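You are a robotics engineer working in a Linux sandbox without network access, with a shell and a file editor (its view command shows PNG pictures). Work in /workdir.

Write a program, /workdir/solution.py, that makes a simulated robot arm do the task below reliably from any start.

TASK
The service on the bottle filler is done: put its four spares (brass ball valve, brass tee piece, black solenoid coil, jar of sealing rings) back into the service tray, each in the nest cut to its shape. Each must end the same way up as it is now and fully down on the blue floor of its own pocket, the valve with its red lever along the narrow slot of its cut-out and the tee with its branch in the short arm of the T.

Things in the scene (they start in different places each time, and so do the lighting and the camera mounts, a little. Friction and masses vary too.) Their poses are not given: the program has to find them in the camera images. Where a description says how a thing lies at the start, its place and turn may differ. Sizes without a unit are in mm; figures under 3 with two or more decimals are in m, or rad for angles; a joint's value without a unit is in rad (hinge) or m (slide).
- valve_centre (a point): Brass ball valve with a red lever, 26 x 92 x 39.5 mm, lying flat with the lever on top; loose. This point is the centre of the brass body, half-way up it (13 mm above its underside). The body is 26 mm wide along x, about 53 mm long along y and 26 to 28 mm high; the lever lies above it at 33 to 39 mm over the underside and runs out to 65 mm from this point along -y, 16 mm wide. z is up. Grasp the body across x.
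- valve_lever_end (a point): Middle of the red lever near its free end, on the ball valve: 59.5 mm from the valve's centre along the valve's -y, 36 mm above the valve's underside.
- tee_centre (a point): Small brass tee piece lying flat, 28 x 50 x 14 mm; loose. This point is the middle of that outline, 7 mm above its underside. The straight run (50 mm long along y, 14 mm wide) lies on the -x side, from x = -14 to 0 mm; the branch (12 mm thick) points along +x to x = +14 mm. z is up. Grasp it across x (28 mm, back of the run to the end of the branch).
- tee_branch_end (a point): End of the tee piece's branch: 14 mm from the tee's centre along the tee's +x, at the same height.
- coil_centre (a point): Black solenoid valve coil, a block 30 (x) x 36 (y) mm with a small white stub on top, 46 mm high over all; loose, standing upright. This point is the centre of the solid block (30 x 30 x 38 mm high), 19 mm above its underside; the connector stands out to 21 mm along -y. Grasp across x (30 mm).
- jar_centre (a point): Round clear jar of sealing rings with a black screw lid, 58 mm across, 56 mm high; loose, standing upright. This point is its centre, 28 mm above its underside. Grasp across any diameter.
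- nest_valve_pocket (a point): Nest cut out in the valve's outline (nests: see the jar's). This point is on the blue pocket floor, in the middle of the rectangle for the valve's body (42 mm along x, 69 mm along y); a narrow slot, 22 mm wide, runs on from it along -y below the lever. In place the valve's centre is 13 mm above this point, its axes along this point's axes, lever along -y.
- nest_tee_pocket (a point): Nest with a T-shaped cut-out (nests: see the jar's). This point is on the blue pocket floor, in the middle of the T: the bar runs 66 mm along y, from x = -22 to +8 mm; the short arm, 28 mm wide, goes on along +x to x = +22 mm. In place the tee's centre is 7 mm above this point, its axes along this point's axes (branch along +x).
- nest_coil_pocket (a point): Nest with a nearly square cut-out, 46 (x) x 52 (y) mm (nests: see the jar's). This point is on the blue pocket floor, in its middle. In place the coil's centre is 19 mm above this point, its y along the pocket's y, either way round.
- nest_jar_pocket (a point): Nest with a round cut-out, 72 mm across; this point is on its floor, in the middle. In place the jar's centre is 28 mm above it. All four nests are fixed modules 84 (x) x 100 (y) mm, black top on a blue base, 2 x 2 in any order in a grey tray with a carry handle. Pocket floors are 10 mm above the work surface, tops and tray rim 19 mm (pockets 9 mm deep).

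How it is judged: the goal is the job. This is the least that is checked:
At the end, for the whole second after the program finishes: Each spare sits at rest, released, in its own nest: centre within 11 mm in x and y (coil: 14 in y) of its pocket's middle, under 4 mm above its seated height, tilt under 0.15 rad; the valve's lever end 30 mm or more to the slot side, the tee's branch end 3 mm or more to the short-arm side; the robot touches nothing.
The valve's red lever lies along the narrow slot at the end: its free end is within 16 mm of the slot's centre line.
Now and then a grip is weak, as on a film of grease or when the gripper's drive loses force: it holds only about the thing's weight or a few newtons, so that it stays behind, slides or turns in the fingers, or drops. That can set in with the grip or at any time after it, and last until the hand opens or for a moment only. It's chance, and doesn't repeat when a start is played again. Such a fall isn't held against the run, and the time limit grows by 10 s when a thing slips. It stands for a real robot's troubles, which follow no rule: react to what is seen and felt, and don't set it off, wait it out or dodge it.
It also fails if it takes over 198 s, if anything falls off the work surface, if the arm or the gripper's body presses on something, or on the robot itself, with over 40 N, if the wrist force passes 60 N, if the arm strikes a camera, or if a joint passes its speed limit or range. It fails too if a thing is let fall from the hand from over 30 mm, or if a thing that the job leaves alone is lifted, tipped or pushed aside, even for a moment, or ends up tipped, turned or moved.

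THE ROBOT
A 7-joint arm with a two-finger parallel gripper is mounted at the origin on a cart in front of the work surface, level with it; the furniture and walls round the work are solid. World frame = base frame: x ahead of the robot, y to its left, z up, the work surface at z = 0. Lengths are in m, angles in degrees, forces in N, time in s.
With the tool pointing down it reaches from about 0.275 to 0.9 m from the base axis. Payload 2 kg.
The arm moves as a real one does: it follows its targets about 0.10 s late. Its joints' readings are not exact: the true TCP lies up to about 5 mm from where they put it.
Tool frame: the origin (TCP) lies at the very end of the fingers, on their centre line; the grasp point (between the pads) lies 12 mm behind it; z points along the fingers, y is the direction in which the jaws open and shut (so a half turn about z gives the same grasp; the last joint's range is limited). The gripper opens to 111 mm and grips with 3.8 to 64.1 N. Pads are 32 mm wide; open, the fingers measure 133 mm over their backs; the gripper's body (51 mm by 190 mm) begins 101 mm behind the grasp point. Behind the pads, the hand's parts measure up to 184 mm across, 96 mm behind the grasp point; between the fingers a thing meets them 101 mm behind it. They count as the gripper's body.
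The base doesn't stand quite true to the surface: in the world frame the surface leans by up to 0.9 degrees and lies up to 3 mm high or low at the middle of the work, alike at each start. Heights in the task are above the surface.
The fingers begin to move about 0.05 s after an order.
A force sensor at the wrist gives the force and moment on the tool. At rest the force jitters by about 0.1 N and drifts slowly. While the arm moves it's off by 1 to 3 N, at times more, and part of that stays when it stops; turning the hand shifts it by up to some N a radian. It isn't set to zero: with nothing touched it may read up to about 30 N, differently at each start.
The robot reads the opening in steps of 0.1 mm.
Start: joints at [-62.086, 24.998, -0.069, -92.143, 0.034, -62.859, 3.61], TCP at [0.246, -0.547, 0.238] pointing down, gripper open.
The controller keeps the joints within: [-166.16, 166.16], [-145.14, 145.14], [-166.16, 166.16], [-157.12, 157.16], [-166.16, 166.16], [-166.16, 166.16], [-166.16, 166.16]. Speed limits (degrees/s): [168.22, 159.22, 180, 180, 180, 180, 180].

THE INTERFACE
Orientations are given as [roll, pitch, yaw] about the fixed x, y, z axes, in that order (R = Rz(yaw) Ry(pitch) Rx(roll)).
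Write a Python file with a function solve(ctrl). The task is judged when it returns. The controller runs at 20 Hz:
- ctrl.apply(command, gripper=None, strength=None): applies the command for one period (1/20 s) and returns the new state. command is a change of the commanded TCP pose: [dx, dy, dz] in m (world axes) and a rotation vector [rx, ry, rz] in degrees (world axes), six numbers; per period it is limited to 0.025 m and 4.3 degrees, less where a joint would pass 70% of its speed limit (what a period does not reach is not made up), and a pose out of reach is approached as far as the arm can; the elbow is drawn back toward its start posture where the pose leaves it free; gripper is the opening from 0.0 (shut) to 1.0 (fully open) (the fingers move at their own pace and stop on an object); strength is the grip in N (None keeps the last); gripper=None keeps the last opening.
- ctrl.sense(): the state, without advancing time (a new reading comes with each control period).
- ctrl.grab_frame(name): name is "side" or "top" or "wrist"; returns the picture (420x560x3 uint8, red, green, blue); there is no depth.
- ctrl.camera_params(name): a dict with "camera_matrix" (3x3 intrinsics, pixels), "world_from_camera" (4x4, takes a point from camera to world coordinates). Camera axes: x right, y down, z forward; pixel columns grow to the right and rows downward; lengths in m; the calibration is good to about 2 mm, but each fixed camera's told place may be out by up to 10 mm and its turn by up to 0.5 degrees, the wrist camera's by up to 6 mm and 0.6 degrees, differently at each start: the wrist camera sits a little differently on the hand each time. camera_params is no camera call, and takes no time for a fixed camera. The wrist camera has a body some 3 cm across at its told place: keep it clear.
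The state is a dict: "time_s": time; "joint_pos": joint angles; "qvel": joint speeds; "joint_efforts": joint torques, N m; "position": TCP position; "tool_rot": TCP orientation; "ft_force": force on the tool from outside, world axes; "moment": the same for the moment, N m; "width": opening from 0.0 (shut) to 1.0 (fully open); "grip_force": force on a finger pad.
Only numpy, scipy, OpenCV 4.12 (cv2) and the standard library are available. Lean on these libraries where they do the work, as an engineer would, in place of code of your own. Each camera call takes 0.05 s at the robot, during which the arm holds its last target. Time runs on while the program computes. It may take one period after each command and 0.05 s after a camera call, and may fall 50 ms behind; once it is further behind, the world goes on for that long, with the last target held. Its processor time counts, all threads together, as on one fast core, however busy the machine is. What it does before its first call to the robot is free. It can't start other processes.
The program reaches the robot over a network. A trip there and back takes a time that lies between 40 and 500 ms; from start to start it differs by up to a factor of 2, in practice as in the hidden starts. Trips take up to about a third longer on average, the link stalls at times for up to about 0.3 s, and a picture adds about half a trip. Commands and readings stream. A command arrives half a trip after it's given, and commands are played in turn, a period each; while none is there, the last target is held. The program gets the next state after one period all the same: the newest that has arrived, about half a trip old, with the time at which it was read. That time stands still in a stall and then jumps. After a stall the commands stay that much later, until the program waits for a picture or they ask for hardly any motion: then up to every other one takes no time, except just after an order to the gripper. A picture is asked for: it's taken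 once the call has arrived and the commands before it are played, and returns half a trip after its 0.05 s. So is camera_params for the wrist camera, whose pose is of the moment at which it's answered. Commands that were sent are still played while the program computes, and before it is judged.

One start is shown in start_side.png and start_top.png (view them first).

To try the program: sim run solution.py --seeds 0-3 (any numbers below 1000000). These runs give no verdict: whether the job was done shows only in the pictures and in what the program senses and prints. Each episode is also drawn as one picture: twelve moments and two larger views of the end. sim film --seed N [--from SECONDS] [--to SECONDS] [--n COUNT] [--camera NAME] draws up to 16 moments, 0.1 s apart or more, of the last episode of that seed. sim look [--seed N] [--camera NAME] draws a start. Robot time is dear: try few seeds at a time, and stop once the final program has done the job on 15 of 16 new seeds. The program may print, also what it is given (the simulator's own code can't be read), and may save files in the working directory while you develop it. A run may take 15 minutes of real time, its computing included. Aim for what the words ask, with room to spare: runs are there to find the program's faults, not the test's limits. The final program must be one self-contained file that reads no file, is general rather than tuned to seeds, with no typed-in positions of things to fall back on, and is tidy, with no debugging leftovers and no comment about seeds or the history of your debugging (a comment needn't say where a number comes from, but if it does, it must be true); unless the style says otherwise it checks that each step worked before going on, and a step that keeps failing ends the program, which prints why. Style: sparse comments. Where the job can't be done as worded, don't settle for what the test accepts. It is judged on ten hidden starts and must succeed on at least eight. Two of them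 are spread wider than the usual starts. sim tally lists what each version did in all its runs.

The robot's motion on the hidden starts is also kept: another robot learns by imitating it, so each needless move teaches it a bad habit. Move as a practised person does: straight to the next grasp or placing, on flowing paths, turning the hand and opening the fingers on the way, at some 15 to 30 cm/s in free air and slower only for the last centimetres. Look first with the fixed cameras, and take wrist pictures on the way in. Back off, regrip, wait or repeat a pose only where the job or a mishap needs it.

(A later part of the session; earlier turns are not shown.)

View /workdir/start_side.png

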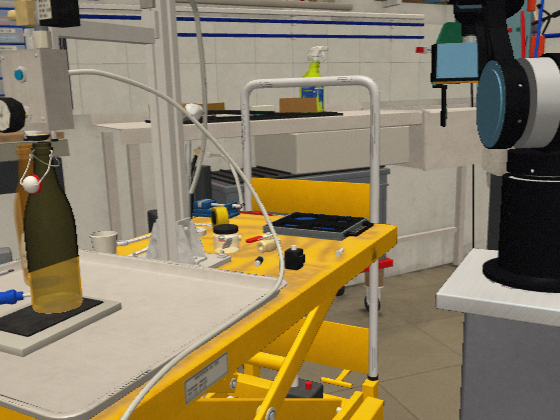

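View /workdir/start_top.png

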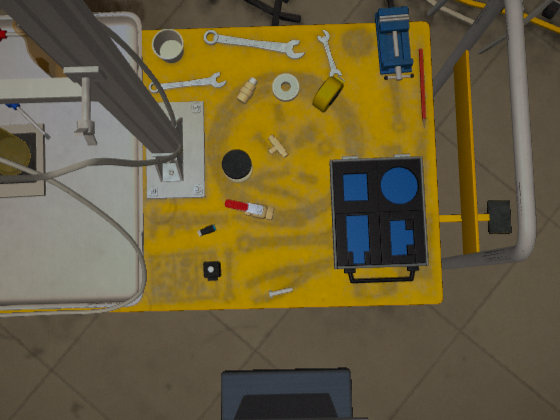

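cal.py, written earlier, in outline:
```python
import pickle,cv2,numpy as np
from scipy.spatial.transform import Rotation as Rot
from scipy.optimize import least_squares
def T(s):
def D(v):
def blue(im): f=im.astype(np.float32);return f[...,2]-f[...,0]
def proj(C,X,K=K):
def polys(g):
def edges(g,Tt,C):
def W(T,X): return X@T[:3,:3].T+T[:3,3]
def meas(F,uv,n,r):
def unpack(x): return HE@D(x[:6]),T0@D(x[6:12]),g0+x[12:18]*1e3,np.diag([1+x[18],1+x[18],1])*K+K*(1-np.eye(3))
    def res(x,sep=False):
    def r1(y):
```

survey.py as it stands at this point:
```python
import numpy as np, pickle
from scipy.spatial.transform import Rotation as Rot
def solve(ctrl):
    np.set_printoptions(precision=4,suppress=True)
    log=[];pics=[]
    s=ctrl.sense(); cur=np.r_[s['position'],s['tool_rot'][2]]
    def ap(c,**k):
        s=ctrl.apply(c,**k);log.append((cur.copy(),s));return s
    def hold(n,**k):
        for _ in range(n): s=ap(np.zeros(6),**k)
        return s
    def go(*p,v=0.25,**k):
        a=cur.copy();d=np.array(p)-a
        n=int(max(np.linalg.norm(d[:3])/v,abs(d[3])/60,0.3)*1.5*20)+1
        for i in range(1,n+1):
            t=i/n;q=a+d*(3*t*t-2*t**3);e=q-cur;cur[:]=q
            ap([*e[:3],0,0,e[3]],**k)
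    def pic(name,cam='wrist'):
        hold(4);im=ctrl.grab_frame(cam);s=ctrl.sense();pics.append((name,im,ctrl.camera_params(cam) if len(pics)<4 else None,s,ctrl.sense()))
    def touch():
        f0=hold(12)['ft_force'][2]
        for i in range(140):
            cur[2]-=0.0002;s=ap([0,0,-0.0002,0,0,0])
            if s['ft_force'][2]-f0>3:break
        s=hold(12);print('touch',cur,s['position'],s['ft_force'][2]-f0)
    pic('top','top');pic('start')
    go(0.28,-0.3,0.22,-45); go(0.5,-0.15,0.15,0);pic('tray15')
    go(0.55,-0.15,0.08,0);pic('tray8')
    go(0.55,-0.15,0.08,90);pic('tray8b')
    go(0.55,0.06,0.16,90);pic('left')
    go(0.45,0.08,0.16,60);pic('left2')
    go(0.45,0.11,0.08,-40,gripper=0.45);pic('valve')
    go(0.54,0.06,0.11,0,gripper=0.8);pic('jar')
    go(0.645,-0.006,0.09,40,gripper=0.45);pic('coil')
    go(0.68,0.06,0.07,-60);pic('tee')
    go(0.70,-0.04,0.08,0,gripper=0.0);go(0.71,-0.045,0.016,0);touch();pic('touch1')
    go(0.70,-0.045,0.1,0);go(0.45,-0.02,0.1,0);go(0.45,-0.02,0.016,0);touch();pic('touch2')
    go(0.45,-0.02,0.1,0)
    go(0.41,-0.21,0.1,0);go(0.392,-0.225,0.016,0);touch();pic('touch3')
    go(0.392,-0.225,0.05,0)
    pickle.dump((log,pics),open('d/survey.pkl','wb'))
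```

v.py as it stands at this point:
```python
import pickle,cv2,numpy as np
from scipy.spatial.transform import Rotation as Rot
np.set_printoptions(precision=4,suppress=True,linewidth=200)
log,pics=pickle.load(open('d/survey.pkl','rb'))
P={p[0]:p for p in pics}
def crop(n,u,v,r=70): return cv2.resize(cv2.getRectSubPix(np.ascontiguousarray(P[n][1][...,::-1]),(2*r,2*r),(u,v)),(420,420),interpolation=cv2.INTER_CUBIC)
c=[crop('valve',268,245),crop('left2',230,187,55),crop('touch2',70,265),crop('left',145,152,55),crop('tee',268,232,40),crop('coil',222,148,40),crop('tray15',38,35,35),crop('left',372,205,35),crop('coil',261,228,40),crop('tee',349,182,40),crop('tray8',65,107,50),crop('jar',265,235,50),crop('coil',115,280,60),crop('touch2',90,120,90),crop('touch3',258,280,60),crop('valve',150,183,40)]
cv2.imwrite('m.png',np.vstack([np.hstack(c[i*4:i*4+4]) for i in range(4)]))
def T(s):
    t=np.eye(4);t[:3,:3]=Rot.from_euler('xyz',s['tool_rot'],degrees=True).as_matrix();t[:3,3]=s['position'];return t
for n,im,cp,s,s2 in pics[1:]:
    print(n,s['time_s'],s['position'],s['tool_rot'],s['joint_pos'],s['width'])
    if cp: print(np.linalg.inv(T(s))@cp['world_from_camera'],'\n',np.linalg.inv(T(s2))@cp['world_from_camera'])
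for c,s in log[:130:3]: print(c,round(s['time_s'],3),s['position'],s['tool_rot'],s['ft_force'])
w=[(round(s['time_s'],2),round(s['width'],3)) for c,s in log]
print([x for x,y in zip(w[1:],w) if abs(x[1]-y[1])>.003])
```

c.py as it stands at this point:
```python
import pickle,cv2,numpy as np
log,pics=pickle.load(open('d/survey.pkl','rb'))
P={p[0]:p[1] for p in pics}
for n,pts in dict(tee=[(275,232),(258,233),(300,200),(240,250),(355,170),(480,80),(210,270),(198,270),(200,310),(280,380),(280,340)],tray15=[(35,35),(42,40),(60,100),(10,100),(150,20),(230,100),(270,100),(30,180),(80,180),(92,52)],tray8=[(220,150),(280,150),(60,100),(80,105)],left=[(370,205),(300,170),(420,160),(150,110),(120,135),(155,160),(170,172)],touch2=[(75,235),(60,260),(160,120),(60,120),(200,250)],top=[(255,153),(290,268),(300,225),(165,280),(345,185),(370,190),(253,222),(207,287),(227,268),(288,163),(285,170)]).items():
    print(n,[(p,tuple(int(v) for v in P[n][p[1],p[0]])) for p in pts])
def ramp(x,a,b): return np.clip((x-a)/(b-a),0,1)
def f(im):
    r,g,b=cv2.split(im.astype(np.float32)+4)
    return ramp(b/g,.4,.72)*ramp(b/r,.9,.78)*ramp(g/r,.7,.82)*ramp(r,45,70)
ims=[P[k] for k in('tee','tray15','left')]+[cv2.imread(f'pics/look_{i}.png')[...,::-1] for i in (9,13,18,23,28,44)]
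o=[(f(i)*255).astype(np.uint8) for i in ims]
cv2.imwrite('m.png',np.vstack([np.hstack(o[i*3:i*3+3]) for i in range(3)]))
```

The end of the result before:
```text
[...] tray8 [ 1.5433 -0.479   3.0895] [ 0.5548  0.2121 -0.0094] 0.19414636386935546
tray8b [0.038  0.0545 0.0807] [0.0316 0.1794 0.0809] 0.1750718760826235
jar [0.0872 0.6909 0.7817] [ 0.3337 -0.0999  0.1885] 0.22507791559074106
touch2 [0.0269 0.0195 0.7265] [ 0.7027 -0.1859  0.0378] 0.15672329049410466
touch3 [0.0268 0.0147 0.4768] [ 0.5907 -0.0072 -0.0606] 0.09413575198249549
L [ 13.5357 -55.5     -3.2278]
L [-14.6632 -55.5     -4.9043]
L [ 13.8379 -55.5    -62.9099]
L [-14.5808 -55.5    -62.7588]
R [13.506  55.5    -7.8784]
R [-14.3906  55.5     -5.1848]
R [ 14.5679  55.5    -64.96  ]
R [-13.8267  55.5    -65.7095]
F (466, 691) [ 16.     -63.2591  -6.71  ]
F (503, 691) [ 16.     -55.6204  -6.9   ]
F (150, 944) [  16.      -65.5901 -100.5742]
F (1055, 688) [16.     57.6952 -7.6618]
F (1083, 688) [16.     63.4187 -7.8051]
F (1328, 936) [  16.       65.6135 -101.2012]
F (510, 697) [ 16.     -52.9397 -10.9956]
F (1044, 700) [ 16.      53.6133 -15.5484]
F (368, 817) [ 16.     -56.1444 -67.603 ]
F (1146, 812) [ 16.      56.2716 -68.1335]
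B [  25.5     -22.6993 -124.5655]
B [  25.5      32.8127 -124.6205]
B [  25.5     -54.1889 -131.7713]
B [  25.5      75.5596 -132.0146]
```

```bash
cd /workdir; for s in 1 2 3 4 5 6 7 8; do sim look --seed $s --camera wrist; done; cat > cal2.py <<'E'
from cal import *
H,Tt=pickle.load(open('d/he.pkl','rb'));H[2,3]+=0.0026
im=P['start'][1];F=-np.log(im.astype(np.float32).mean(2)+15)
def back(uv,ax,val):
    r=H[:3,:3]@np.linalg.solve(K,[*uv,1]);return (H[:3,3]+r*(val-H[ax,3])/r[ax])*1e3
segs=[((1095,700),(1315,923),0,.014),((165,932),(455,700),0,.014),((1060,688),(1078,688),0,.014),((474,690),(496,690),0,.014),
((1345,936),(1570,933),0,.014),((20,947),(135,945),0,.014),((450,995),(1100,989),0,.0255),((1650,1040),(30,1055),0,.0255),
((370,830),(386,975),2,-.062),((1135,975),(1145,825),2,-.062),((511,712),(517,812),1,-.0555)]
segs[-1]=((511,712),(517,812),2,-.002)
for a,b,ax,val in segs:
    a=(np.array(a)-1)/3;b=(np.array(b)-1)/3;t=(b-a)/np.linalg.norm(b-a);n=np.array([t[1],-t[0]])
    s=np.linspace(0,1,40);uv=a+s[:,None]*(b-a);d,m=meas(F,uv,np.tile(n,(40,1)),2);c=np.polyfit(s,d,1)
    print(back(a+n*c[1],ax,val).round(1),back(b+n*c.sum(),ax,val).round(1),np.median(m).round(2),np.std(d-np.polyval(c,s)).round(2),c)
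print(H)
for c,s in log:
    if 26<s['time_s']<29.3: print(c[:3],round(s['time_s'],2),s['position'],abs(s['qvel']).max().round(2))
E
python3 cal2.py
```

```text
picture: /workdir/pics/look_45.png
picture: /workdir/pics/look_46.png
picture: /workdir/pics/look_47.png
picture: /workdir/pics/look_48.png
picture: /workdir/pics/look_49.png
picture: /workdir/pics/look_50.png
picture: /workdir/pics/look_51.png
picture: /workdir/pics/look_52.png
[14.  65.5 -7. ] [ 14.   67.3 -92.7] 1.02 0.19 [-0.3084  0.0156]
[ 14.  -68.2 -91.9] [ 14.  -66.1  -3.3] 0.99 0.13 [-0.0692  0.3877]
[14.  60.4  1.4] [14.  64.2  1.4] 0.95 0.01 [0.0107 0.0465]
[ 14.  -63.9   2.1] [ 14.  -59.6   3.1] 0.81 0.37 [ 0.5523 -0.4346]
[ 14.   69.3 -95.7] [ 14.   95.7 -95.2] 0.92 0.24 [ 0.5061 -0.555 ]
[ 14.  -82.9 -94.8] [ 14.  -69.6 -95.1] 0.97 0.11 [-0.7388  0.4387]
[  25.5  -22.6 -122.1] [  25.5   32.8 -122.2] 0.89 0.23 [ 0.0384 -0.3898]
[  25.5   73.9 -129.5] [  25.5  -52.6 -129.2] 0.92 0.08 [-0.3843  0.3244]
[ 12.5 -57.9 -62. ] [-11.6 -57.9 -62. ] 1.05 0.1 [ 0.5046 -0.7821]
[-12.8  57.6 -62. ] [ 12.3  57.7 -62. ] 1.28 0.09 [-0.6265  0.3984]
[ 10.7 -55.6  -2. ] [-11.8 -55.3  -2. ] 0.45 0.49 [ 1.3522 -0.8786]
[[-0.005  -0.9734 -0.2292  0.0753]
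 [ 0.9999 -0.0069  0.0077  0.0087]
 [-0.009  -0.2292  0.9733 -0.1955]
 [ 0.      0.      0.      1.    ]]
[ 0.6942 -0.0112  0.0771] 26.02 [0.6874 0.0367 0.0738] 43.43
[ 0.6951 -0.0155  0.0775] 26.07 [0.6885 0.0324 0.0742] 48.53
[ 0.6959 -0.0196  0.078 ] 26.12 [0.6895 0.0281 0.0747] 52.05
[ 0.6967 -0.0235  0.0783] 26.18 [0.6904 0.0237 0.0751] 53.99
[ 0.6974 -0.027   0.0787] 26.22 [0.6913 0.0198 0.0755] 54.85
[ 0.698  -0.0302  0.079 ] 26.27 [0.6923 0.015  0.076 ] 55.14
[ 0.6986 -0.033   0.0793] 26.29 [0.6928 0.0125 0.0763] 55.11
[ 0.6991 -0.0354  0.0795] 26.34 [0.6939 0.0076 0.0768] 54.61
[ 0.6995 -0.0374  0.0797] 26.43 [ 0.6956 -0.0005  0.0777] 52.66
[ 0.6998 -0.0388  0.0799] 26.47 [ 0.6964 -0.0043  0.0781] 51.19
[ 0.6999 -0.0397  0.08  ] 26.48 [ 0.6965 -0.0051  0.0782] 50.79
[ 0.7  -0.04  0.08] 26.52 [ 0.6974 -0.0094  0.0786] 48.56
[ 0.7003 -0.0401  0.0782] 26.62 [ 0.6986 -0.0167  0.0792] 42.96
[ 0.701  -0.0405  0.0733] 26.68 [ 0.6992 -0.0209  0.0795] 38.66
[ 0.7022 -0.0411  0.0662] 26.73 [ 0.6996 -0.0241  0.0796] 34.37
[ 0.7035 -0.0418  0.0575] 26.74 [ 0.6997 -0.025   0.0797] 32.98
[ 0.705  -0.0425  0.048 ] 26.79 [ 0.7001 -0.0276  0.0798] 28.06
[ 0.7065 -0.0432  0.0385] 26.88 [ 0.7008 -0.031   0.0802] 18.61
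[ 0.7078 -0.0439  0.0298] 26.92 [ 0.701  -0.0322  0.0803] 13.53
[ 0.709  -0.0445  0.0227] 26.92 [ 0.701  -0.0322  0.0803] 13.53
[ 0.7097 -0.0449  0.0178] 26.92 [ 0.701  -0.0322  0.0803] 13.53
[ 0.71  -0.045  0.016] 26.92 [ 0.701  -0.0322  0.0803] 13.53
[ 0.71  -0.045  0.016] 26.92 [ 0.701  -0.0322  0.0803] 13.53
[ 0.71  -0.045  0.016] 27.18 [ 0.7049 -0.0386  0.0677] 12.98
[ 0.71  -0.045  0.016] 27.2 [ 0.7047 -0.0392  0.0639] 12.15
[ 0.71  -0.045  0.016] 27.23 [ 0.7039 -0.0397  0.0594] 9.47
[ 0.71  -0.045  0.016] 27.28 [ 0.7026 -0.0401  0.0552] 4.3
[ 0.71  -0.045  0.016] 27.33 [ 0.7024 -0.0404  0.0539] 2.77
[ 0.71  -0.045  0.016] 27.38 [ 0.704  -0.0407  0.0526] 10.61
[ 0.71  -0.045  0.016] 27.48 [ 0.7085 -0.0426  0.0428] 14.4
[ 0.71  -0.045  0.016] 27.52 [ 0.7093 -0.0435  0.0352] 16.33
[ 0.71  -0.045  0.016] 27.57 [ 0.7091 -0.0443  0.0256] 15.38
[ 0.71  -0.045  0.016] 27.62 [ 0.708  -0.045   0.0165] 10.19
[ 0.71  -0.045  0.016] 27.67 [ 0.7072 -0.0454  0.0126] 5.2
[ 0.71   -0.045   0.0158] 27.71 [ 0.707  -0.046   0.0113] 1.22
[ 0.71   -0.045   0.0156] 27.76 [ 0.7077 -0.0465  0.012 ] 1.41
[ 0.71   -0.045   0.0154] 27.82 [ 0.7091 -0.0468  0.0141] 2.33
[ 0.71   -0.045   0.0152] 27.86 [ 0.7097 -0.0467  0.0152] 2.12
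[ 0.71  -0.045  0.015] 27.91 [ 0.7104 -0.0466  0.0165] 1.39
[ 0.71   -0.045   0.0148] 27.97 [ 0.7107 -0.0462  0.0173] 1.31
[ 0.71   -0.045   0.0146] 28.02 [ 0.7107 -0.0459  0.0174] 1.25
[ 0.71   -0.045   0.0144] 28.04 [ 0.7107 -0.0458  0.0174] 1.23
[ 0.71   -0.045   0.0142] 28.09 [ 0.7107 -0.0456  0.0175] 1.07
[ 0.71  -0.045  0.014] 28.13 [ 0.7107 -0.0456  0.0175] 1.07
[ 0.71   -0.045   0.0138] 28.18 [ 0.7107 -0.0455  0.0176] 1.1
[ 0.71   -0.045   0.0136] 28.27 [ 0.7107 -0.0455  0.0176] 0.98
[ 0.71   -0.045   0.0134] 28.31 [ 0.7107 -0.0455  0.0174] 0.97
[ 0.71   -0.045   0.0132] 28.36 [ 0.7105 -0.0455  0.017 ] 0.94
[ 0.71  -0.045  0.013] 28.42 [ 0.7103 -0.0455  0.0164] 0.93
[ 0.71   -0.045   0.0128] 28.42 [ 0.7103 -0.0455  0.0164] 0.93
[ 0.71   -0.045   0.0126] 28.42 [ 0.7103 -0.0455  0.0164] 0.93
[ 0.71   -0.045   0.0124] 28.42 [ 0.7103 -0.0455  0.0164] 0.93
[ 0.71   -0.045   0.0122] 28.42 [ 0.7103 -0.0455  0.0164] 0.93
[ 0.71  -0.045  0.012] 28.42 [ 0.7103 -0.0455  0.0164] 0.93
[ 0.71   -0.045   0.0118] 28.68 [ 0.7101 -0.0455  0.0147] 0.86
[ 0.71   -0.045   0.0116] 28.73 [ 0.7101 -0.0454  0.0145] 0.87
[ 0.71   -0.045   0.0114] 28.82 [ 0.7101 -0.0454  0.0142] 0.76
[ 0.71   -0.045   0.0112] 28.87 [ 0.7101 -0.0455  0.014 ] 0.54
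[ 0.71  -0.045  0.011] 28.87 [ 0.7101 -0.0455  0.014 ] 0.54
[ 0.71   -0.045   0.0108] 28.92 [ 0.7101 -0.0455  0.0139] 0.5
[ 0.71   -0.045   0.0106] 29.02 [ 0.7102 -0.0454  0.0136] 0.74
[ 0.71   -0.045   0.0104] 29.06 [ 0.7101 -0.0454  0.0134] 0.78
[ 0.71   -0.045   0.0102] 29.11 [ 0.7102 -0.0455  0.0132] 0.78
[ 0.71  -0.045  0.01 ] 29.15 [ 0.7101 -0.0455  0.013 ] 0.72
[ 0.71   -0.045   0.0098] 29.2 [ 0.7101 -0.0455  0.0128] 0.72
[ 0.71   -0.045   0.0096] 29.27 [ 0.7101 -0.0454  0.0125] 0.66
```

```bash
cd /workdir; python3 - <<'E'
s=open('survey.py').read().split("    pic('top','top')")[0]
s+='''    pic('top','top');pic('start')
    go(0.28,-0.3,0.22,-45); go(0.44,-0.2,0.2,-45);pic('a');go(0.55,-0.15,0.13,-90);pic('b')
    go(0.55,-0.1,0.12,-183)
    for i in range(5):
        s=hold(8);print(s['position'],s['tool_rot'],s['joint_pos'])
    pic('c')
    go(0.55,-0.1,0.12,-195)
    for i in range(3):
        s=hold(8);print(s['position'],s['tool_rot'],s['joint_pos'])
    go(0.58,0.0,0.15,40);pic('d')
    go(0.48,0.125,0.085,0,gripper=0);pic('e');f0=hold(5)['ft_force']
    for i in range(90):
        cur[1]+=0.0007;s=ap([0,0.0007,0,0,0,0])
        if i%10==0:print(s['position'],s['ft_force']-f0)
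        if np.linalg.norm(s['ft_force']-f0)>6:break
    print(s['position'],s['ft_force']-f0);pic('f','side')
    go(0.48,0.1,0.1,0);go(0.45,0.12,0.2,70);pic('g')
    pickle.dump((log,pics),open('d/survey2.pkl','wb'))
'''
open('survey2.py','w').write(s)
E
sim run survey2.py --seeds 2; python3 -c "
import pickle,cv2,numpy as np
log,pics=pickle.load(open('d/survey2.pkl','rb'))
im=[p[1][...,::-1] for p in pics]
cv2.imwrite('m.png',np.vstack([np.hstack(im[i*3:i*3+3]) for i in range(3)]))"
```

View /workdir/m.png

```text
seed 2: ran (33.01 s)
  peaks (forces smoothed over 0.04 s; joint_speed as a share of its limit): {'wrist_N': 1.61, 'joint_speed': 0.38}
  printed:
    [ 0.5499 -0.1004  0.1201] [-179.9537   -0.0105  177.3938] [  8.5255  35.0267 -21.8149 -99.9693  16.5626 -48.1921 161.7687]
    [ 0.55   -0.1001  0.1199] [-179.9916   -0.0331  177.0365] [  8.6364  35.1178 -21.9776 -99.8986  16.7529 -48.2601 161.9921]
    [ 0.55   -0.1003  0.12  ] [-179.9999   -0.0334  177.0035] [  8.6058  35.117  -21.9771 -99.8923  16.7608 -48.2694 161.991 ]
    [ 0.5501 -0.1005  0.1203] [-179.9963   -0.0003  176.9884] [  8.6058  35.0857 -21.9932 -99.8912  16.7596 -48.2697 161.994 ]
    [ 0.5501 -0.1005  0.1203] [-179.9958    0.0014  176.9877] [  8.6061  35.0846 -21.9956 -99.8897  16.7602 -48.271  161.9929]
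    [ 0.5499 -0.1015  0.1203] [-179.7573   -0.0031  165.4728] [ 15.5792  40.1322 -33.9892 -97.175   27.2108 -51.2035 164.9732]
    [ 0.5503 -0.1011  0.1211] [179.9565   0.082  164.9286] [ 15.5948  40.1602 -34.2504 -97.0971  27.7412 -51.3653 165.0299]
    [ 0.5503 -0.1007  0.1208] [179.9606   0.053  164.9596] [ 15.6278  40.1851 -34.2493 -97.0955  27.7481 -51.3757 165.0289]
    [0.4802 0.1238 0.0853] [-0.0779 -0.1126  0.2272]
    [0.4804 0.1261 0.0853] [ 0.132  -0.0236  0.094 ]
    [0.4801 0.1333 0.0853] [ 0.2638 -0.0188  0.1788]
    [0.4801 0.1403 0.0853] [ 0.0071 -0.2379 -0.0051]
    [0.4801 0.146  0.0853] [-0.1877 -0.1165 -0.0746]
    [0.4801 0.1525 0.0853] [-0.0732 -0.3266  0.2424]
    [0.4801 0.1604 0.0853] [-0.1463 -0.0296 -0.0335]
    [0.4801 0.1672 0.0853] [ 0.1094 -0.2525 -0.0107]
    [0.4801 0.1736 0.0853] [-0.0774  0.0362 -0.2305]
    [0.4801 0.1797 0.0853] [-0.0011 -0.3944 -0.1745]
seed 2 drawn, picture: /workdir/pics/film_4_2.png
1 run
```

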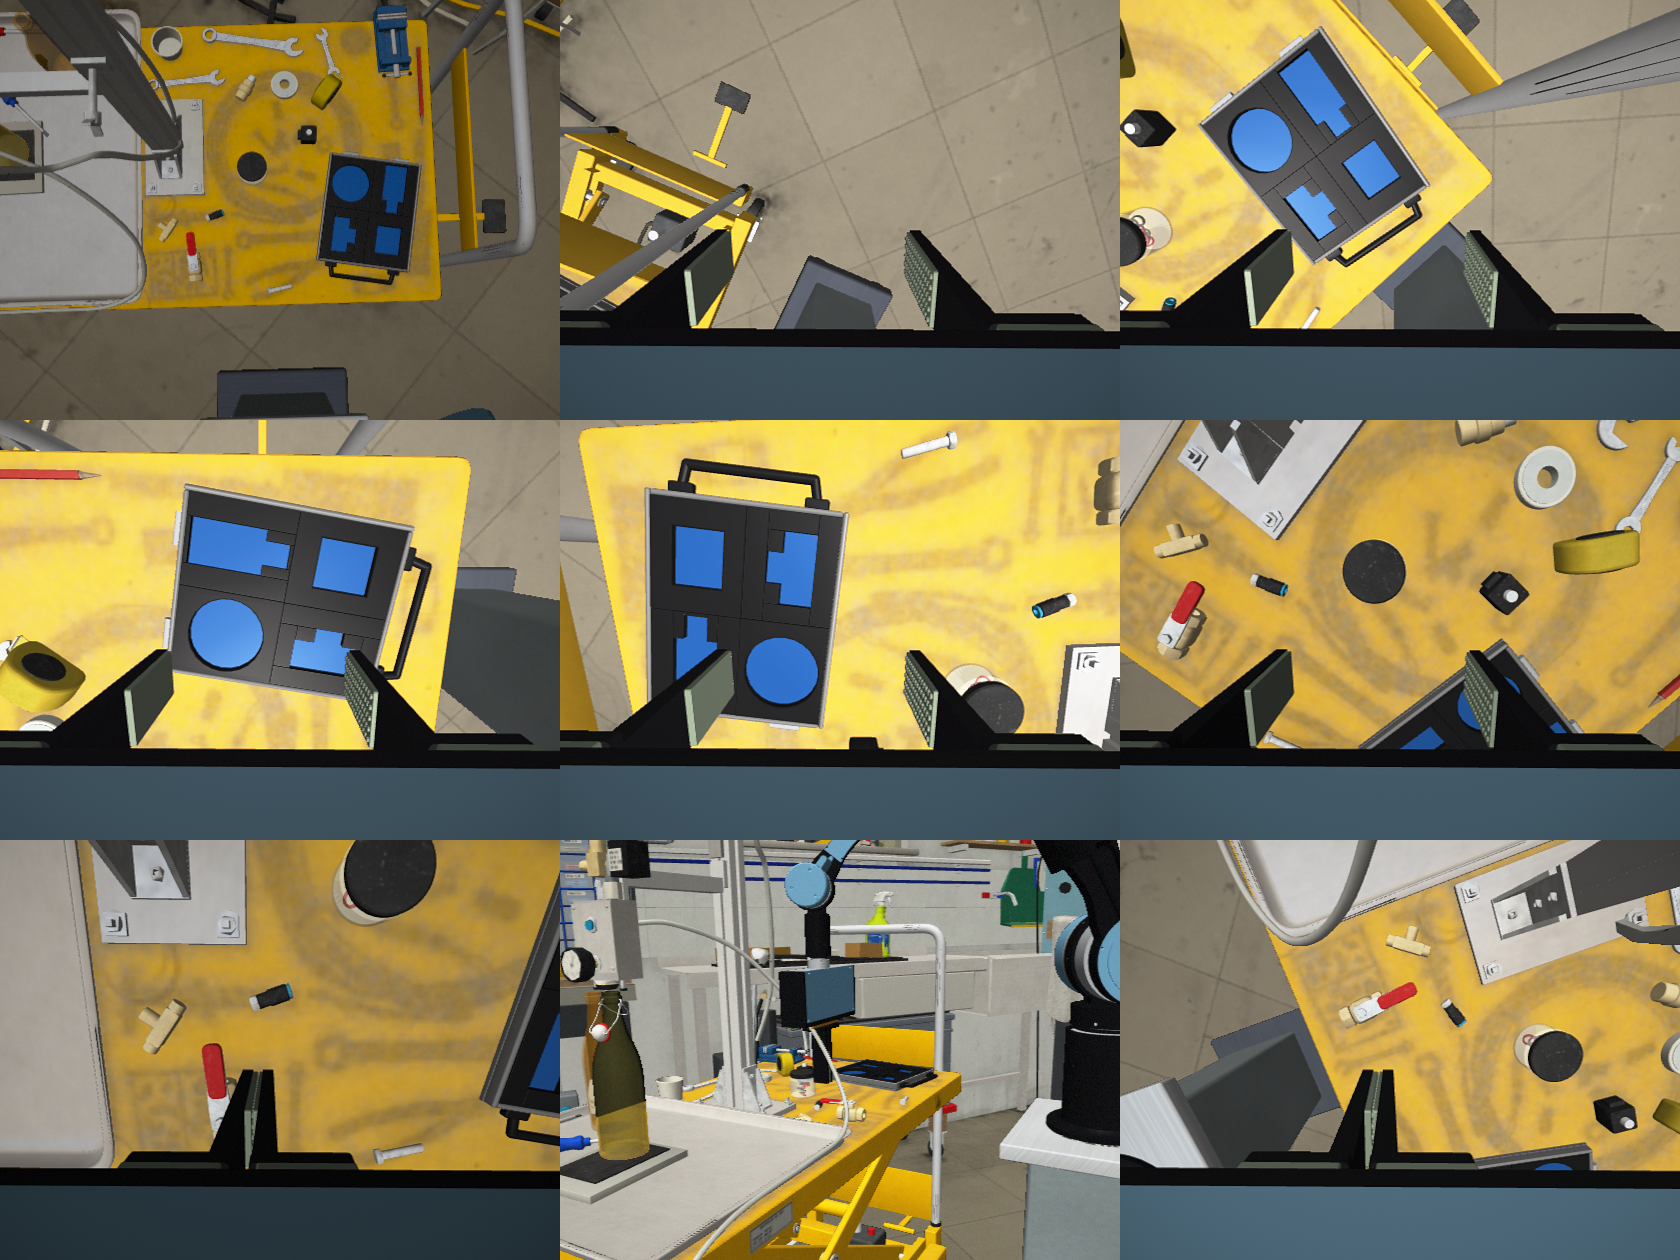

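```bash
cd /workdir; cat > vis.py <<'E'
"""Put the four spares of the bottle filler back into their nests in the service tray."""
from dataclasses import dataclass
from functools import cached_property

import cv2
import numpy as np
from scipy.optimize import least_squares
from scipy.spatial import cKDTree
from scipy.spatial.transform import Rotation

cv2.setNumThreads(1)
MM = 1e-3


class Failure(Exception):
    pass


# ---------------------------------------------------------------- geometry

def frame(position=(0, 0, 0), yaw=0.0, pitch=0.0, roll=0.0):
    pose = np.eye(4)
    pose[:3, :3] = Rotation.from_euler("xyz", [roll, pitch, yaw], degrees=True).as_matrix()
    pose[:3, 3] = position
    return pose


def transform(pose, points):
    return points @ pose[:3, :3].T + pose[:3, 3]


def shifted(pose, offset):
    return frame(offset) @ pose


def heading(pose):
    """Yaw, taken from the y axis so that a pitch does not affect it."""
    return np.degrees(np.arctan2(-pose[0, 1], pose[1, 1]))


def tilt(pose):
    return np.degrees(np.arccos(np.clip(pose[2, 2], -1, 1)))


def wrap(angle):
    return (angle + 180) % 360 - 180


def ramp(x, zero, one):
    return np.clip((x - zero) / (one - zero), 0, 1)


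def box(xs, ys, zs):
    return np.array([(x, y, z) for x in xs for y in ys for z in zs]) * MM


def rod(axis, centre, radius, ends, sides=16, phase=0.0):
    a = 2 * np.pi * (np.arange(sides) + phase) / sides
    ring = np.c_[np.cos(a), np.sin(a)] * radius + centre
    return np.vstack([np.insert(ring, axis, end, axis=1) for end in ends]) * MM


def circle(radius, sides):
    return rod(2, (0, 0), radius, (0,), sides)[:, :2] / MM


# ---------------------------------------------------------------- shapes

@dataclass
class Spare:
    parts: list      # (material, convex vertices); origin under the centre, on the underside
    width: float     # across the jaws
    tip: float       # height of the fingertips over the underside in the grasp
    turns: tuple     # turns about z that fit the pocket equally well

    @cached_property
    def vertices(self):
        return np.vstack([v for _, v in self.parts])

    @cached_property
    def height(self):
        return self.vertices[:, 2].max()


SPARES = {
    "valve": Spare([("brass", rod(1, (0, 13), 13, (-14, 14))),
                    ("brass", rod(1, (0, 13), 14, (16.5, 26.5), 6, 0.5)),
                    ("brass", rod(1, (0, 13), 14, (-26.5, -16.5), 6, 0.5)),
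                    ("brass", rod(1, (0, 13), 11, (-17, 17))),
                    ("white", box((-8.5, 8.5), (-25, 8), (34, 36))),
                    ("red", box((-8, 8), (-65, -23), (33, 39)))],
                   26 * MM, 7.5 * MM, (0,)),
    "tee": Spare([("brass", box((-14, 0), (-17, 17), (0, 14))),
                  ("brass", rod(1, (-7, 7), 6.5, (-25, 25))),
                  ("brass", rod(0, (0, 7), 6, (0, 14)))],
                 28 * MM, 5 * MM, (0,)),
    "coil": Spare([("dark", box((-15, 15), (-15, 15), (0, 38))),
                   ("dark", box((-9, 9), (-21, -15), (8, 28))),
                   ("white", rod(2, (0, 0), 5.5, (38, 46)))],
                  30 * MM, 14 * MM, (0, 180)),
    "jar": Spare([("clear", rod(2, (0, 0), 27.5, (0, 44), 24)),
                  ("dark", rod(2, (0, 0), 29, (44, 56), 24))],
                 58 * MM, 22 * MM, tuple(range(0, 360, 15))),
}

# Outline (counter-clockwise, mm) of each pocket, and its origin's shift along y in the module.
POCKETS = {
    "valve": ([(21, -34.5), (21, 34.5), (-21, 34.5), (-21, -34.5),
               (-11, -34.5), (-11, -57.5), (11, -57.5), (11, -34.5)], 10.8),
    "tee": ([(-22, -33), (8, -33), (8, -14), (22, -14), (22, 14), (8, 14), (8, 33), (-22, 33)], 0),
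    "coil": ([(-23, -26), (23, -26), (23, 26), (-23, 26)], 0),
    "jar": (circle(36, 32), 0),
}
MODULE = np.array([84, 100]) * MM
FLOOR, RIM = 10 * MM, 19 * MM
SLOPE = np.array([0.014, 0.004])    # lean of the work surface in the base frame

STROKE, PAD, FINGER = 111 * MM, 16 * MM, 11 * MM

# Outlines of the open hand in the tool frame (mm), dark side to the right as the camera sees it.
HAND_LINES = np.array([
    [(14, 65.5, -7), (14, 67.3, -92.7)], [(14, -68.2, -91.9), (14, -66.1, -3.3)],
    [(14, 60.4, 1.8), (14, 64.2, 1.8)], [(14, -63.9, 2.2), (14, -59.6, 2.2)],
    [(14, 69.3, -95.5), (14, 95.7, -95.3)], [(14, -82.9, -94.9), (14, -69.6, -95.1)],
    [(25.5, -22.6, -122.1), (25.5, 32.8, -122.2)], [(25.5, 73.9, -129.5), (25.5, -52.6, -129.2)],
    [(12.5, -57.9, -62), (-11.6, -57.9, -62)], [(-12.8, 57.6, -62), (12.3, 57.7, -62)]]) * MM


def hand_parts(opening):
    half = opening / 2 / MM
    parts = [box((-26, 26), (-95, 95), (-135, -121))]
    for s in (-1, 1):
        parts.append(box((-15, 15), (s * half, s * (half + 12)), (-96, 2)))
        parts.append(box((-15, 15), (s * half, s * (half + 45)), (-120, -94)))
    return parts


# ---------------------------------------------------------------- pictures

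class View:
    """A picture with its camera. For the wrist camera, also the tool pose and the hand's mask."""

    def __init__(self, image, matrix, pose, tool=None, opening=None):
        self.rgb = cv2.split(image.astype(np.float32) + 4)
        self.matrix, self.pose, self.tool = matrix, pose, tool
        self.hidden = np.ones(image.shape[:2], np.uint8)
        self.hidden[3:-3, 3:-3] = 0
        if tool is not None:
            for part in hand_parts(opening):
                paint(self.hidden, cv2.convexHull(self.project(transform(tool, part))), 1)
            self.hidden = cv2.dilate(self.hidden, np.ones((3, 3), np.uint8))

    def project(self, points):
        local = (points - self.pose[:3, 3]) @ self.pose[:3, :3]
        pixels = local @ self.matrix.T
        return (pixels[:, :2] / np.maximum(pixels[:, 2:], 0.01)).astype(np.float32)

    def on_plane(self, pixels, z):
        pixels = np.atleast_2d(pixels)
        rays = np.c_[pixels, np.ones(len(pixels))] @ np.linalg.inv(self.matrix).T @ self.pose[:3, :3].T
        return self.pose[:3, 3] + rays * (z - self.pose[2, 3]) / rays[:, 2:]

    @cached_property
    def yellow(self):
        r, g, b = self.rgb
        return (b < 0.68 * g) & (g > 0.66 * r) & (g < 0.95 * r) & (r > 70)

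    @cached_property
    def level(self):
        sample = self.rgb[0][::4, ::4][self.yellow[::4, ::4]]
        return float(np.median(sample)) if sample.size > 200 else 200.0

    @cached_property
    def blue(self):
        return np.maximum(self.rgb[2] - self.rgb[0], 0) / (0.4 * self.level)

    @cached_property
    def red(self):
        r, g, _ = self.rgb
        return ramp(g / r, 0.7, 0.3)

    @cached_property
    def dark(self):
        r, _, b = self.rgb
        return ramp(np.maximum(r, b) / self.level, 0.7, 0.3)

    @cached_property
    def white(self):
        r, _, b = self.rgb
        return ramp(np.minimum(r, b) / self.level, 0.3, 0.6) * ramp(b / r, 0.72, 0.9) * ramp(b / r, 1.6, 1.3)

    @cached_property
    def brass(self):
        r, g, b = self.rgb
        return (ramp(b / g, 0.45, 0.72) * ramp(b / r, 0.92, 0.8) * ramp(g / r, 0.76, 0.87)
                * ramp(r / self.level, 0.3, 0.48))

    @cached_property
    def shade(self):
        return -np.log(sum(self.rgb) / 3 + 11)


def paint(canvas, polygon, value):
    cv2.fillPoly(canvas, [np.round(polygon.reshape(-1, 2) * 16).astype(np.int32)], int(value), shift=4)


def lookup(image, pixels, interpolation=cv2.INTER_NEAREST):
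    return cv2.remap(image, pixels.astype(np.float32).reshape(len(pixels), -1, 2), None, interpolation,
                     borderMode=cv2.BORDER_REPLICATE).reshape(pixels.shape[:-1])


def along_lines(view, starts, ends, spacing=2.5):
    """Points along 3-D lines, their image normals (to the left of the line) and their line's index."""
    span = view.project(ends) - view.project(starts)
    length = np.linalg.norm(span, axis=1) + 1e-6
    counts = np.minimum(np.round(length / spacing), 40).astype(int)
    index = np.repeat(np.arange(len(starts)), counts)
    share = (np.arange(len(index)) - (np.cumsum(counts) - counts)[index] + 0.5) / counts[index]
    points = starts[index] + share[:, None] * (ends - starts)[index]
    return points, (span[:, ::-1] * (1, -1) / length[:, None])[index], index


MATERIALS = ("brass", "white", "red", "dark", "clear", "blue")


def render(view, parts, pose):
    """Label picture of a model (0 for none, else 1 + material index) and the outline of each part."""
    labels, outlines = np.zeros_like(view.hidden), []
    placed = [(m, transform(pose, v)) for m, v in parts]
    for material, vertices in sorted(placed, key=lambda p: p[1][:, 2].mean()):
        pixels = view.project(vertices)
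        hull = cv2.convexHull(pixels, returnPoints=False).ravel()
        paint(labels, pixels[hull], MATERIALS.index(material) + 1)
        outlines.append((material, vertices[hull]))
    return labels, outlines


def spare_edges(name):
    def edges(view, pose):
        labels, outlines = render(view, SPARES[name].parts, pose)
        outlines = [o for o in outlines if o[0] != "clear"]
        codes = np.concatenate([[MATERIALS.index(m) + 1] * len(v) for m, v in outlines])
        points, normals, index = along_lines(view, np.vstack([v for _, v in outlines]),
                                             np.vstack([np.roll(v, -1, 0) for _, v in outlines]))
        pixels, codes = view.project(points), codes[index]
        keep = (lookup(labels, pixels - 1.6 * normals) == codes) & (lookup(labels, pixels + 1.8 * normals) != codes)
        return points[keep], normals[keep], np.array(MATERIALS)[codes[keep] - 1]
    return edges


def tray_edges(origins, covers=()):
    """The blue ends at the floor where a pocket's wall faces the camera, and at the rim elsewhere."""
    outlines = [np.array(POCKETS[name][0]) * MM + origin for name, origin in origins.items()]
    a, b = np.vstack(outlines), np.vstack([np.roll(o, -1, 0) for o in outlines])
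    outward = (b - a)[:, ::-1] * (1, -1)

    def edges(view, pose):
        eye = transform(np.linalg.inv(pose), view.pose[:3, 3])[:2]
        z = np.where(((eye - a) * outward).sum(1) < 0, FLOOR, RIM)
        points, normals, _ = along_lines(view, transform(pose, np.c_[b, z]), transform(pose, np.c_[a, z]), 4)
        keep = np.ones(len(points), bool)
        for name, spare_pose in covers:
            cover = cv2.dilate(render(view, SPARES[name].parts, spare_pose)[0], np.ones((7, 7), np.uint8))
            keep &= lookup(cover, view.project(points)) == 0
        return points[keep], normals[keep], np.full(keep.sum(), "blue")
    return edges


def find_steps(view, edges, pose, reach):
    """For each visible model edge point, the distance to the picture's edge and that edge's strength."""
    points, normals, materials = edges(view, pose)
    offsets = np.arange(-reach - 1, reach + 1.01, 0.5)
    profile = np.zeros((len(points), len(offsets)), np.float32)
    visible = np.zeros(len(points), bool)
    if len(points):
        probes = view.project(points)[:, None] + offsets[:, None] * normals[:, None]
        masked = lookup(view.hidden, probes) > 0
        visible = ~masked[:, np.abs(offsets) <= 1].any(1)
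        for material in set(materials):
            rows = materials == material
            profile[rows] = lookup(getattr(view, material), probes[rows], cv2.INTER_LINEAR)
        profile[masked] = np.nan
    fall = np.nan_to_num(profile[:, :-2] - profile[:, 2:]).clip(0)[visible]
    offsets = offsets[1:-1]
    peak = (fall * (1 - 0.4 * np.abs(offsets) / reach)).argmax(1)
    near = fall * (np.abs(offsets - offsets[peak][:, None]) <= 1.5)
    distance = near @ offsets / (near.sum(1) + 1e-6)
    return points[visible], normals[visible], distance, near.max(1)


def fit(view, edges, pose, freedom, axes=np.eye(3), reaches=(8, 5, 3, 2)):
    """Pull a model's edges onto the picture's. freedom: expected error along (mm) and about (deg) axes.

    Returns the pose and the share of the visible edge points that the picture bears out.
    """
    scale = np.r_[np.multiply(freedom[:3], MM), np.radians(freedom[3:])]
    total = np.zeros(6)
    for reach in reaches:
        points, normals, distance, strength = find_steps(view, edges, pose, reach)
        weight = ramp(strength, 0.08, 0.35)
        if weight.sum() < 6:
            return pose, 0.0
        motions = [np.broadcast_to(a, points.shape) for a in axes.T]
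        motions += [np.cross(a, points - pose[:3, 3]) for a in axes.T]
        pixels = view.project(points)
        jacobian = np.stack([((view.project(points + m * MM) - pixels) * normals).sum(1) / MM for m in motions], 1)
        a = np.vstack([jacobian * scale * weight[:, None], 0.7 * np.eye(6)])
        b = np.r_[distance * weight, -0.7 * total]
        step = least_squares(lambda x: a @ x - b, np.zeros(6), lambda x: a.copy(), loss="soft_l1",
                             f_scale=0.15 * reach, max_nfev=8).x
        total += step
        pose = shifted(pose, axes @ (step * scale)[:3])
        pose[:3, :3] = Rotation.from_rotvec(axes @ (step * scale)[3:]).as_matrix() @ pose[:3, :3]
    _, _, distance, strength = find_steps(view, edges, pose, 2)
    if len(distance) < 15:
        return pose, 0.0
    return pose, float(np.mean(ramp(strength, 0.08, 0.25) * ramp(np.abs(distance), 1.6, 0.6)))


def search(view, parts, poses, region):
    """Slide each pose level over the region (a mask); returns (score, best place) for each, best first."""
    x, y, w, h = cv2.boundingRect(region)
    found = []
    for pose in poses:
        labels, _ = render(view, parts, pose)
        centre = np.round(view.project(pose[None, :3, 3])[0]).astype(int)
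        half = int(np.abs(view.project(transform(pose, np.vstack([v for _, v in parts]))) - centre).max()) + 6
        labels = cv2.warpAffine(labels, np.float32([[1, 0, half - centre[0]], [0, 1, half - centre[1]]]),
                                (2 * half + 1,) * 2, flags=cv2.INTER_NEAREST)
        scores = []
        for material in {m for m, _ in parts} - {"clear"}:
            inside = np.uint8(labels == MATERIALS.index(material) + 1)
            if inside.sum() < 8:
                continue
            ring = cv2.dilate(inside, np.ones((7, 7), np.uint8)) - inside
            seen = np.minimum(getattr(view, material), 1) * (1 - view.hidden)
            window = np.pad(seen, half)[y:y + h + 2 * half, x:x + w + 2 * half]
            scores.append(cv2.matchTemplate(window, np.float32(inside / inside.sum() - ring / ring.sum()), cv2.TM_CCORR))
        if scores:
            _, score, _, (u, v) = cv2.minMaxLoc(np.mean(scores, 0), region[y:y + h, x:x + w])
            before, after = view.on_plane([centre, (x + u, y + v)], pose[2, 3])
            found.append((score, shifted(pose, after - before)))
    return sorted(found, key=lambda f: -f[0])


def disc(view, centre, radius):
    region = np.zeros_like(view.hidden)
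    paint(region, view.project(centre + np.c_[circle(radius / MM, 16) * MM, np.zeros(16)]), 1)
    return region


def calibrate_mount(image, matrix, mount):
    """The wrist camera's true place on the hand, from where the open fingers appear."""
    view = View(image, matrix, np.eye(4))
    lines = transform(np.linalg.inv(mount), HAND_LINES)

    def edges(view, pose):
        points, normals, _ = along_lines(view, transform(pose, lines[:, 0]), transform(pose, lines[:, 1]), 1.5)
        return points, normals, np.full(len(points), "shade")

    starts = [frame((x * MM, y * MM, 0)) for x, y in ((0, 0), (4, 0), (-4, 0), (0, 4), (0, -4))]
    for start in starts:
        pose, support = fit(view, edges, start, (4, 4, 4, 0.3, 0.3, 0.3), reaches=(14, 8, 4, 2, 2))
        if support > 0.8:
            return mount @ np.linalg.inv(pose)
    raise Failure("the wrist camera does not see the fingers where they should be")


def work_area(view):
    contours, _ = cv2.findContours(cv2.morphologyEx(np.uint8(view.yellow), cv2.MORPH_OPEN, np.ones((9, 9), np.uint8)),
                                   cv2.RETR_EXTERNAL, cv2.CHAIN_APPROX_SIMPLE)
    if not contours:
        raise Failure("the work surface is not in view")
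    region = np.zeros_like(view.hidden)
    paint(region, cv2.convexHull(max(contours, key=cv2.contourArea)), 1)
    return region


def find_tray(view, region):
    """The tray's pose, and each pocket's origin in it."""
    def best(name, yaws, near, region):
        outline = np.array(POCKETS[name][0])
        pieces = {"valve": (outline[:4], outline[4:]), "tee": (outline[[0, 1, 6, 7]], outline[2:6])}
        parts = [("blue", np.c_[p * MM, np.full(len(p), FLOOR)]) for p in pieces.get(name, (outline,))]
        return search(view, parts, [frame(near, yaw) for yaw in yaws], region)[0][1]

    middle = view.on_plane(np.argwhere(region).mean(0)[::-1], 0)[0]
    jar = best("jar", [0], middle, region)
    around = disc(view, jar[:3, 3], 0.16)
    valve = best("valve", range(0, 360, 10), jar[:3, 3], around)
    places = {name: best(name, [heading(valve)], jar[:3, 3], around)[:3, 3] for name in ("tee", "coil")}
    places.update(jar=jar[:3, 3], valve=transform(valve, np.array([0, -POCKETS["valve"][1] * MM, 0])))
    pose = frame(np.mean(list(places.values()), 0), heading(valve))
    cells = {name: np.sign(transform(np.linalg.inv(pose), p)[:2]) for name, p in places.items()}
    origins = {name: cell * MODULE / 2 + (0, POCKETS[name][1] * MM) for name, cell in cells.items()}
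    pose, support = fit(view, tray_edges(origins), pose, (5, 5, 0, 0, 0, 5), reaches=(6, 4, 2, 2))
    if len({tuple(c) for c in cells.values()}) < 4 or support < 0.5:
        raise Failure("the tray's four nests were not found")
    return pose, origins


def find_upright(view, name, centre, region, yaws=range(0, 360, 15), tries=4):
    """The best level pose of a spare at the height of centre within the region, and its support."""
    parts = SPARES[name].parts
    poses = [frame(centre, yaw) for yaw in ([0] if name == "jar" else yaws)]
    results = []
    for score, pose in search(view, parts, poses, region)[:tries]:
        pose, support = fit(view, spare_edges(name), pose, (5, 5, 0, 0, 0, 8), reaches=(4, 2, 2))
        results.append((support + score, pose, support))
    _, pose, support = max(results, key=lambda r: r[0], default=(0, poses[0], 0.0))
    return settle_coil(view, pose) if name == "coil" else (pose, support)


def settle_coil(view, pose):
    """The coil is square but for its connector: try that on each side."""
    fits = [fit(view, spare_edges("coil"), pose @ frame(yaw=turn), (3, 3, 0, 0, 0, 8), reaches=(3, 2, 2))
            for turn in (0, 90, 180, 270)]
    return max(fits, key=lambda f: f[1])
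E
cat > tv.py <<'E'
from vis import *
import pickle,time,glob
np.set_printoptions(precision=4,suppress=True,linewidth=200)
def T(s): return frame(s['position'],*s['tool_rot'][::-1])
def over(view,edges,pose,z=6,r=None,txt=''):
    im=np.clip(np.dstack(view.rgb[::-1])-4,0,255).astype(np.uint8)
    p,n,d,s=find_steps(view,edges,pose,2);uv=view.project(p)
    if not len(uv): return np.zeros((400,400,3),np.uint8)
    c=(uv.min(0)+uv.max(0))/2;r=r or (uv.max(0)-uv.min(0)).max()/2+10;z=200/r
    M=np.float32([[z,0,200-z*c[0]],[0,z,200-z*c[1]]]);o=cv2.warpAffine(im,M,(400,400),flags=cv2.INTER_CUBIC)
    for q,dd,ss in zip(uv,d,s): cv2.circle(o,tuple(np.round((q-c)*z+200).astype(int).tolist()),1,(0,255,0) if abs(dd)<.8 and ss>.17 else (255,0,255),-1)
    cv2.putText(o,txt,(3,14),0,.5,(255,255,255),2);cv2.putText(o,txt,(3,14),0,.5,(0,0,0),1);return o
def sheet(o,n=5,f='m.png'):
    o=o+[o[0]*0]*(-len(o)%n);cv2.imwrite(f,np.vstack([np.hstack(o[i:i+n]) for i in range(0,len(o),n)]))
if __name__=='__main__':
  o=[]
  for f in ('d/survey.pkl','d/survey2.pkl'):
    log,pics=pickle.load(open(f,'rb'));P={p[0]:p for p in pics}
    K=P['start'][2]['camera_matrix'];M0=np.linalg.inv(T(P['start'][4]))@P['start'][2]['world_from_camera']
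    t=time.process_time();M=calibrate_mount(P['start'][1],K,M0);print('cal',time.process_time()-t,(M-M0)[:3,3]*1e3,Rotation.from_matrix(M0[:3,:3].T@M[:3,:3]).as_rotvec(degrees=True))
    top=View(P['top'][1],P['top'][2]['camera_matrix'],P['top'][2]['world_from_camera']);t=time.process_time()
    reg=work_area(top);tray,org=find_tray(top,reg);print(tray[:3,3],heading(tray),org,time.process_time()-t)
    mid=top.on_plane(np.argwhere(reg).mean(0)[::-1],0)[0];S={}
    for n in SPARES:
        t=time.process_time();S[n],s=find_upright(top,n,mid,reg);print(n,S[n][:3,3],heading(S[n]),s,time.process_time()-t)
    tr=None
    for p in pics[2:]:
        if p[0]=='f':continue
        v=View(p[1],K,T(p[3])@M,T(p[3]),p[3]['width']*STROKE);t=time.process_time()
        if tr is None:
            tr,s=fit(v,tray_edges(org),tray,(15,15,5,.3,.3,2),reaches=(20,12,6,3,2));b=tr[:3,3]-tray[:3,3]
        t2,s=fit(v,tray_edges(org),tr,(3,3,3,.2,.2,1));print(p[0],'tray',t2[:3,3],heading(t2),round(s,2),t2[2,:2],time.process_time()-t)
        for n in SPARES:
            q=shifted(S[n],b);q[2,3]=tr[2,3]+SLOPE@(q-tr)[:2,3];u=v.project(q[None,:3,3])
            if not(20<u[0,0]<540 and 20<u[0,1]<300) or lookup(v.hidden,u)[0]:continue
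            t=time.process_time();q2,s=fit(v,spare_edges(n),q,(5,5,0,0,0,8))
            if n=='coil':q2,s=settle_coil(v,q2)
            print('    ',n,q2[:3,3],round(heading(q2),1),round(s,2),round(time.process_time()-t,3))
            if 'survey.' in f and p[0] in('left','left2','valve','jar','coil','tee','tray8','touch2'):o.append(over(v,spare_edges(n),q2,txt=p[0]+' %.2f'%s))
  sheet(o)
  for i in range(45,53):
    im=cv2.imread(f'pics/look_{i}.png')[...,::-1];M=calibrate_mount(im,K,M0);print((M-M0)[:3,3]*1e3,Rotation.from_matrix(M0[:3,:3].T@M[:3,:3]).as_rotvec(degrees=True))
E
python3 tv.py
```

View /workdir/m.png

```text
cal 0.02519464800000004 [ 0.5778 -3.17    1.178 ] [0.2967 0.4088 0.4684]
Traceback (most recent call last):
  File "/workdir/tv.py", line 22, in <module>
    reg=work_area(top);tray,org=find_tray(top,reg);print(tray[:3,3],heading(tray),org,time.process_time()-t)
                                ~~~~~~~~~^^^^^^^^^
  File "/workdir/vis.py", line 391, in find_tray
    places = {name: best(name, [heading(valve)], jar[:3, 3], around)[:3, 3] for name in ("tee", "coil")}
                    ~~~~^^^^^^^^^^^^^^^^^^^^^^^^^^^^^^^^^^^^^^^^^^^^
  File "/workdir/vis.py", line 383, in best
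    pieces = {"valve": (outline[:4], outline[4:]), "tee": (outline[[0, 1, 6, 7]], outline[2:6])}
                                                           ~~~~~~~^^^^^^^^^^^^^^
IndexError: index 6 is out of bounds for axis 0 with size 4
```

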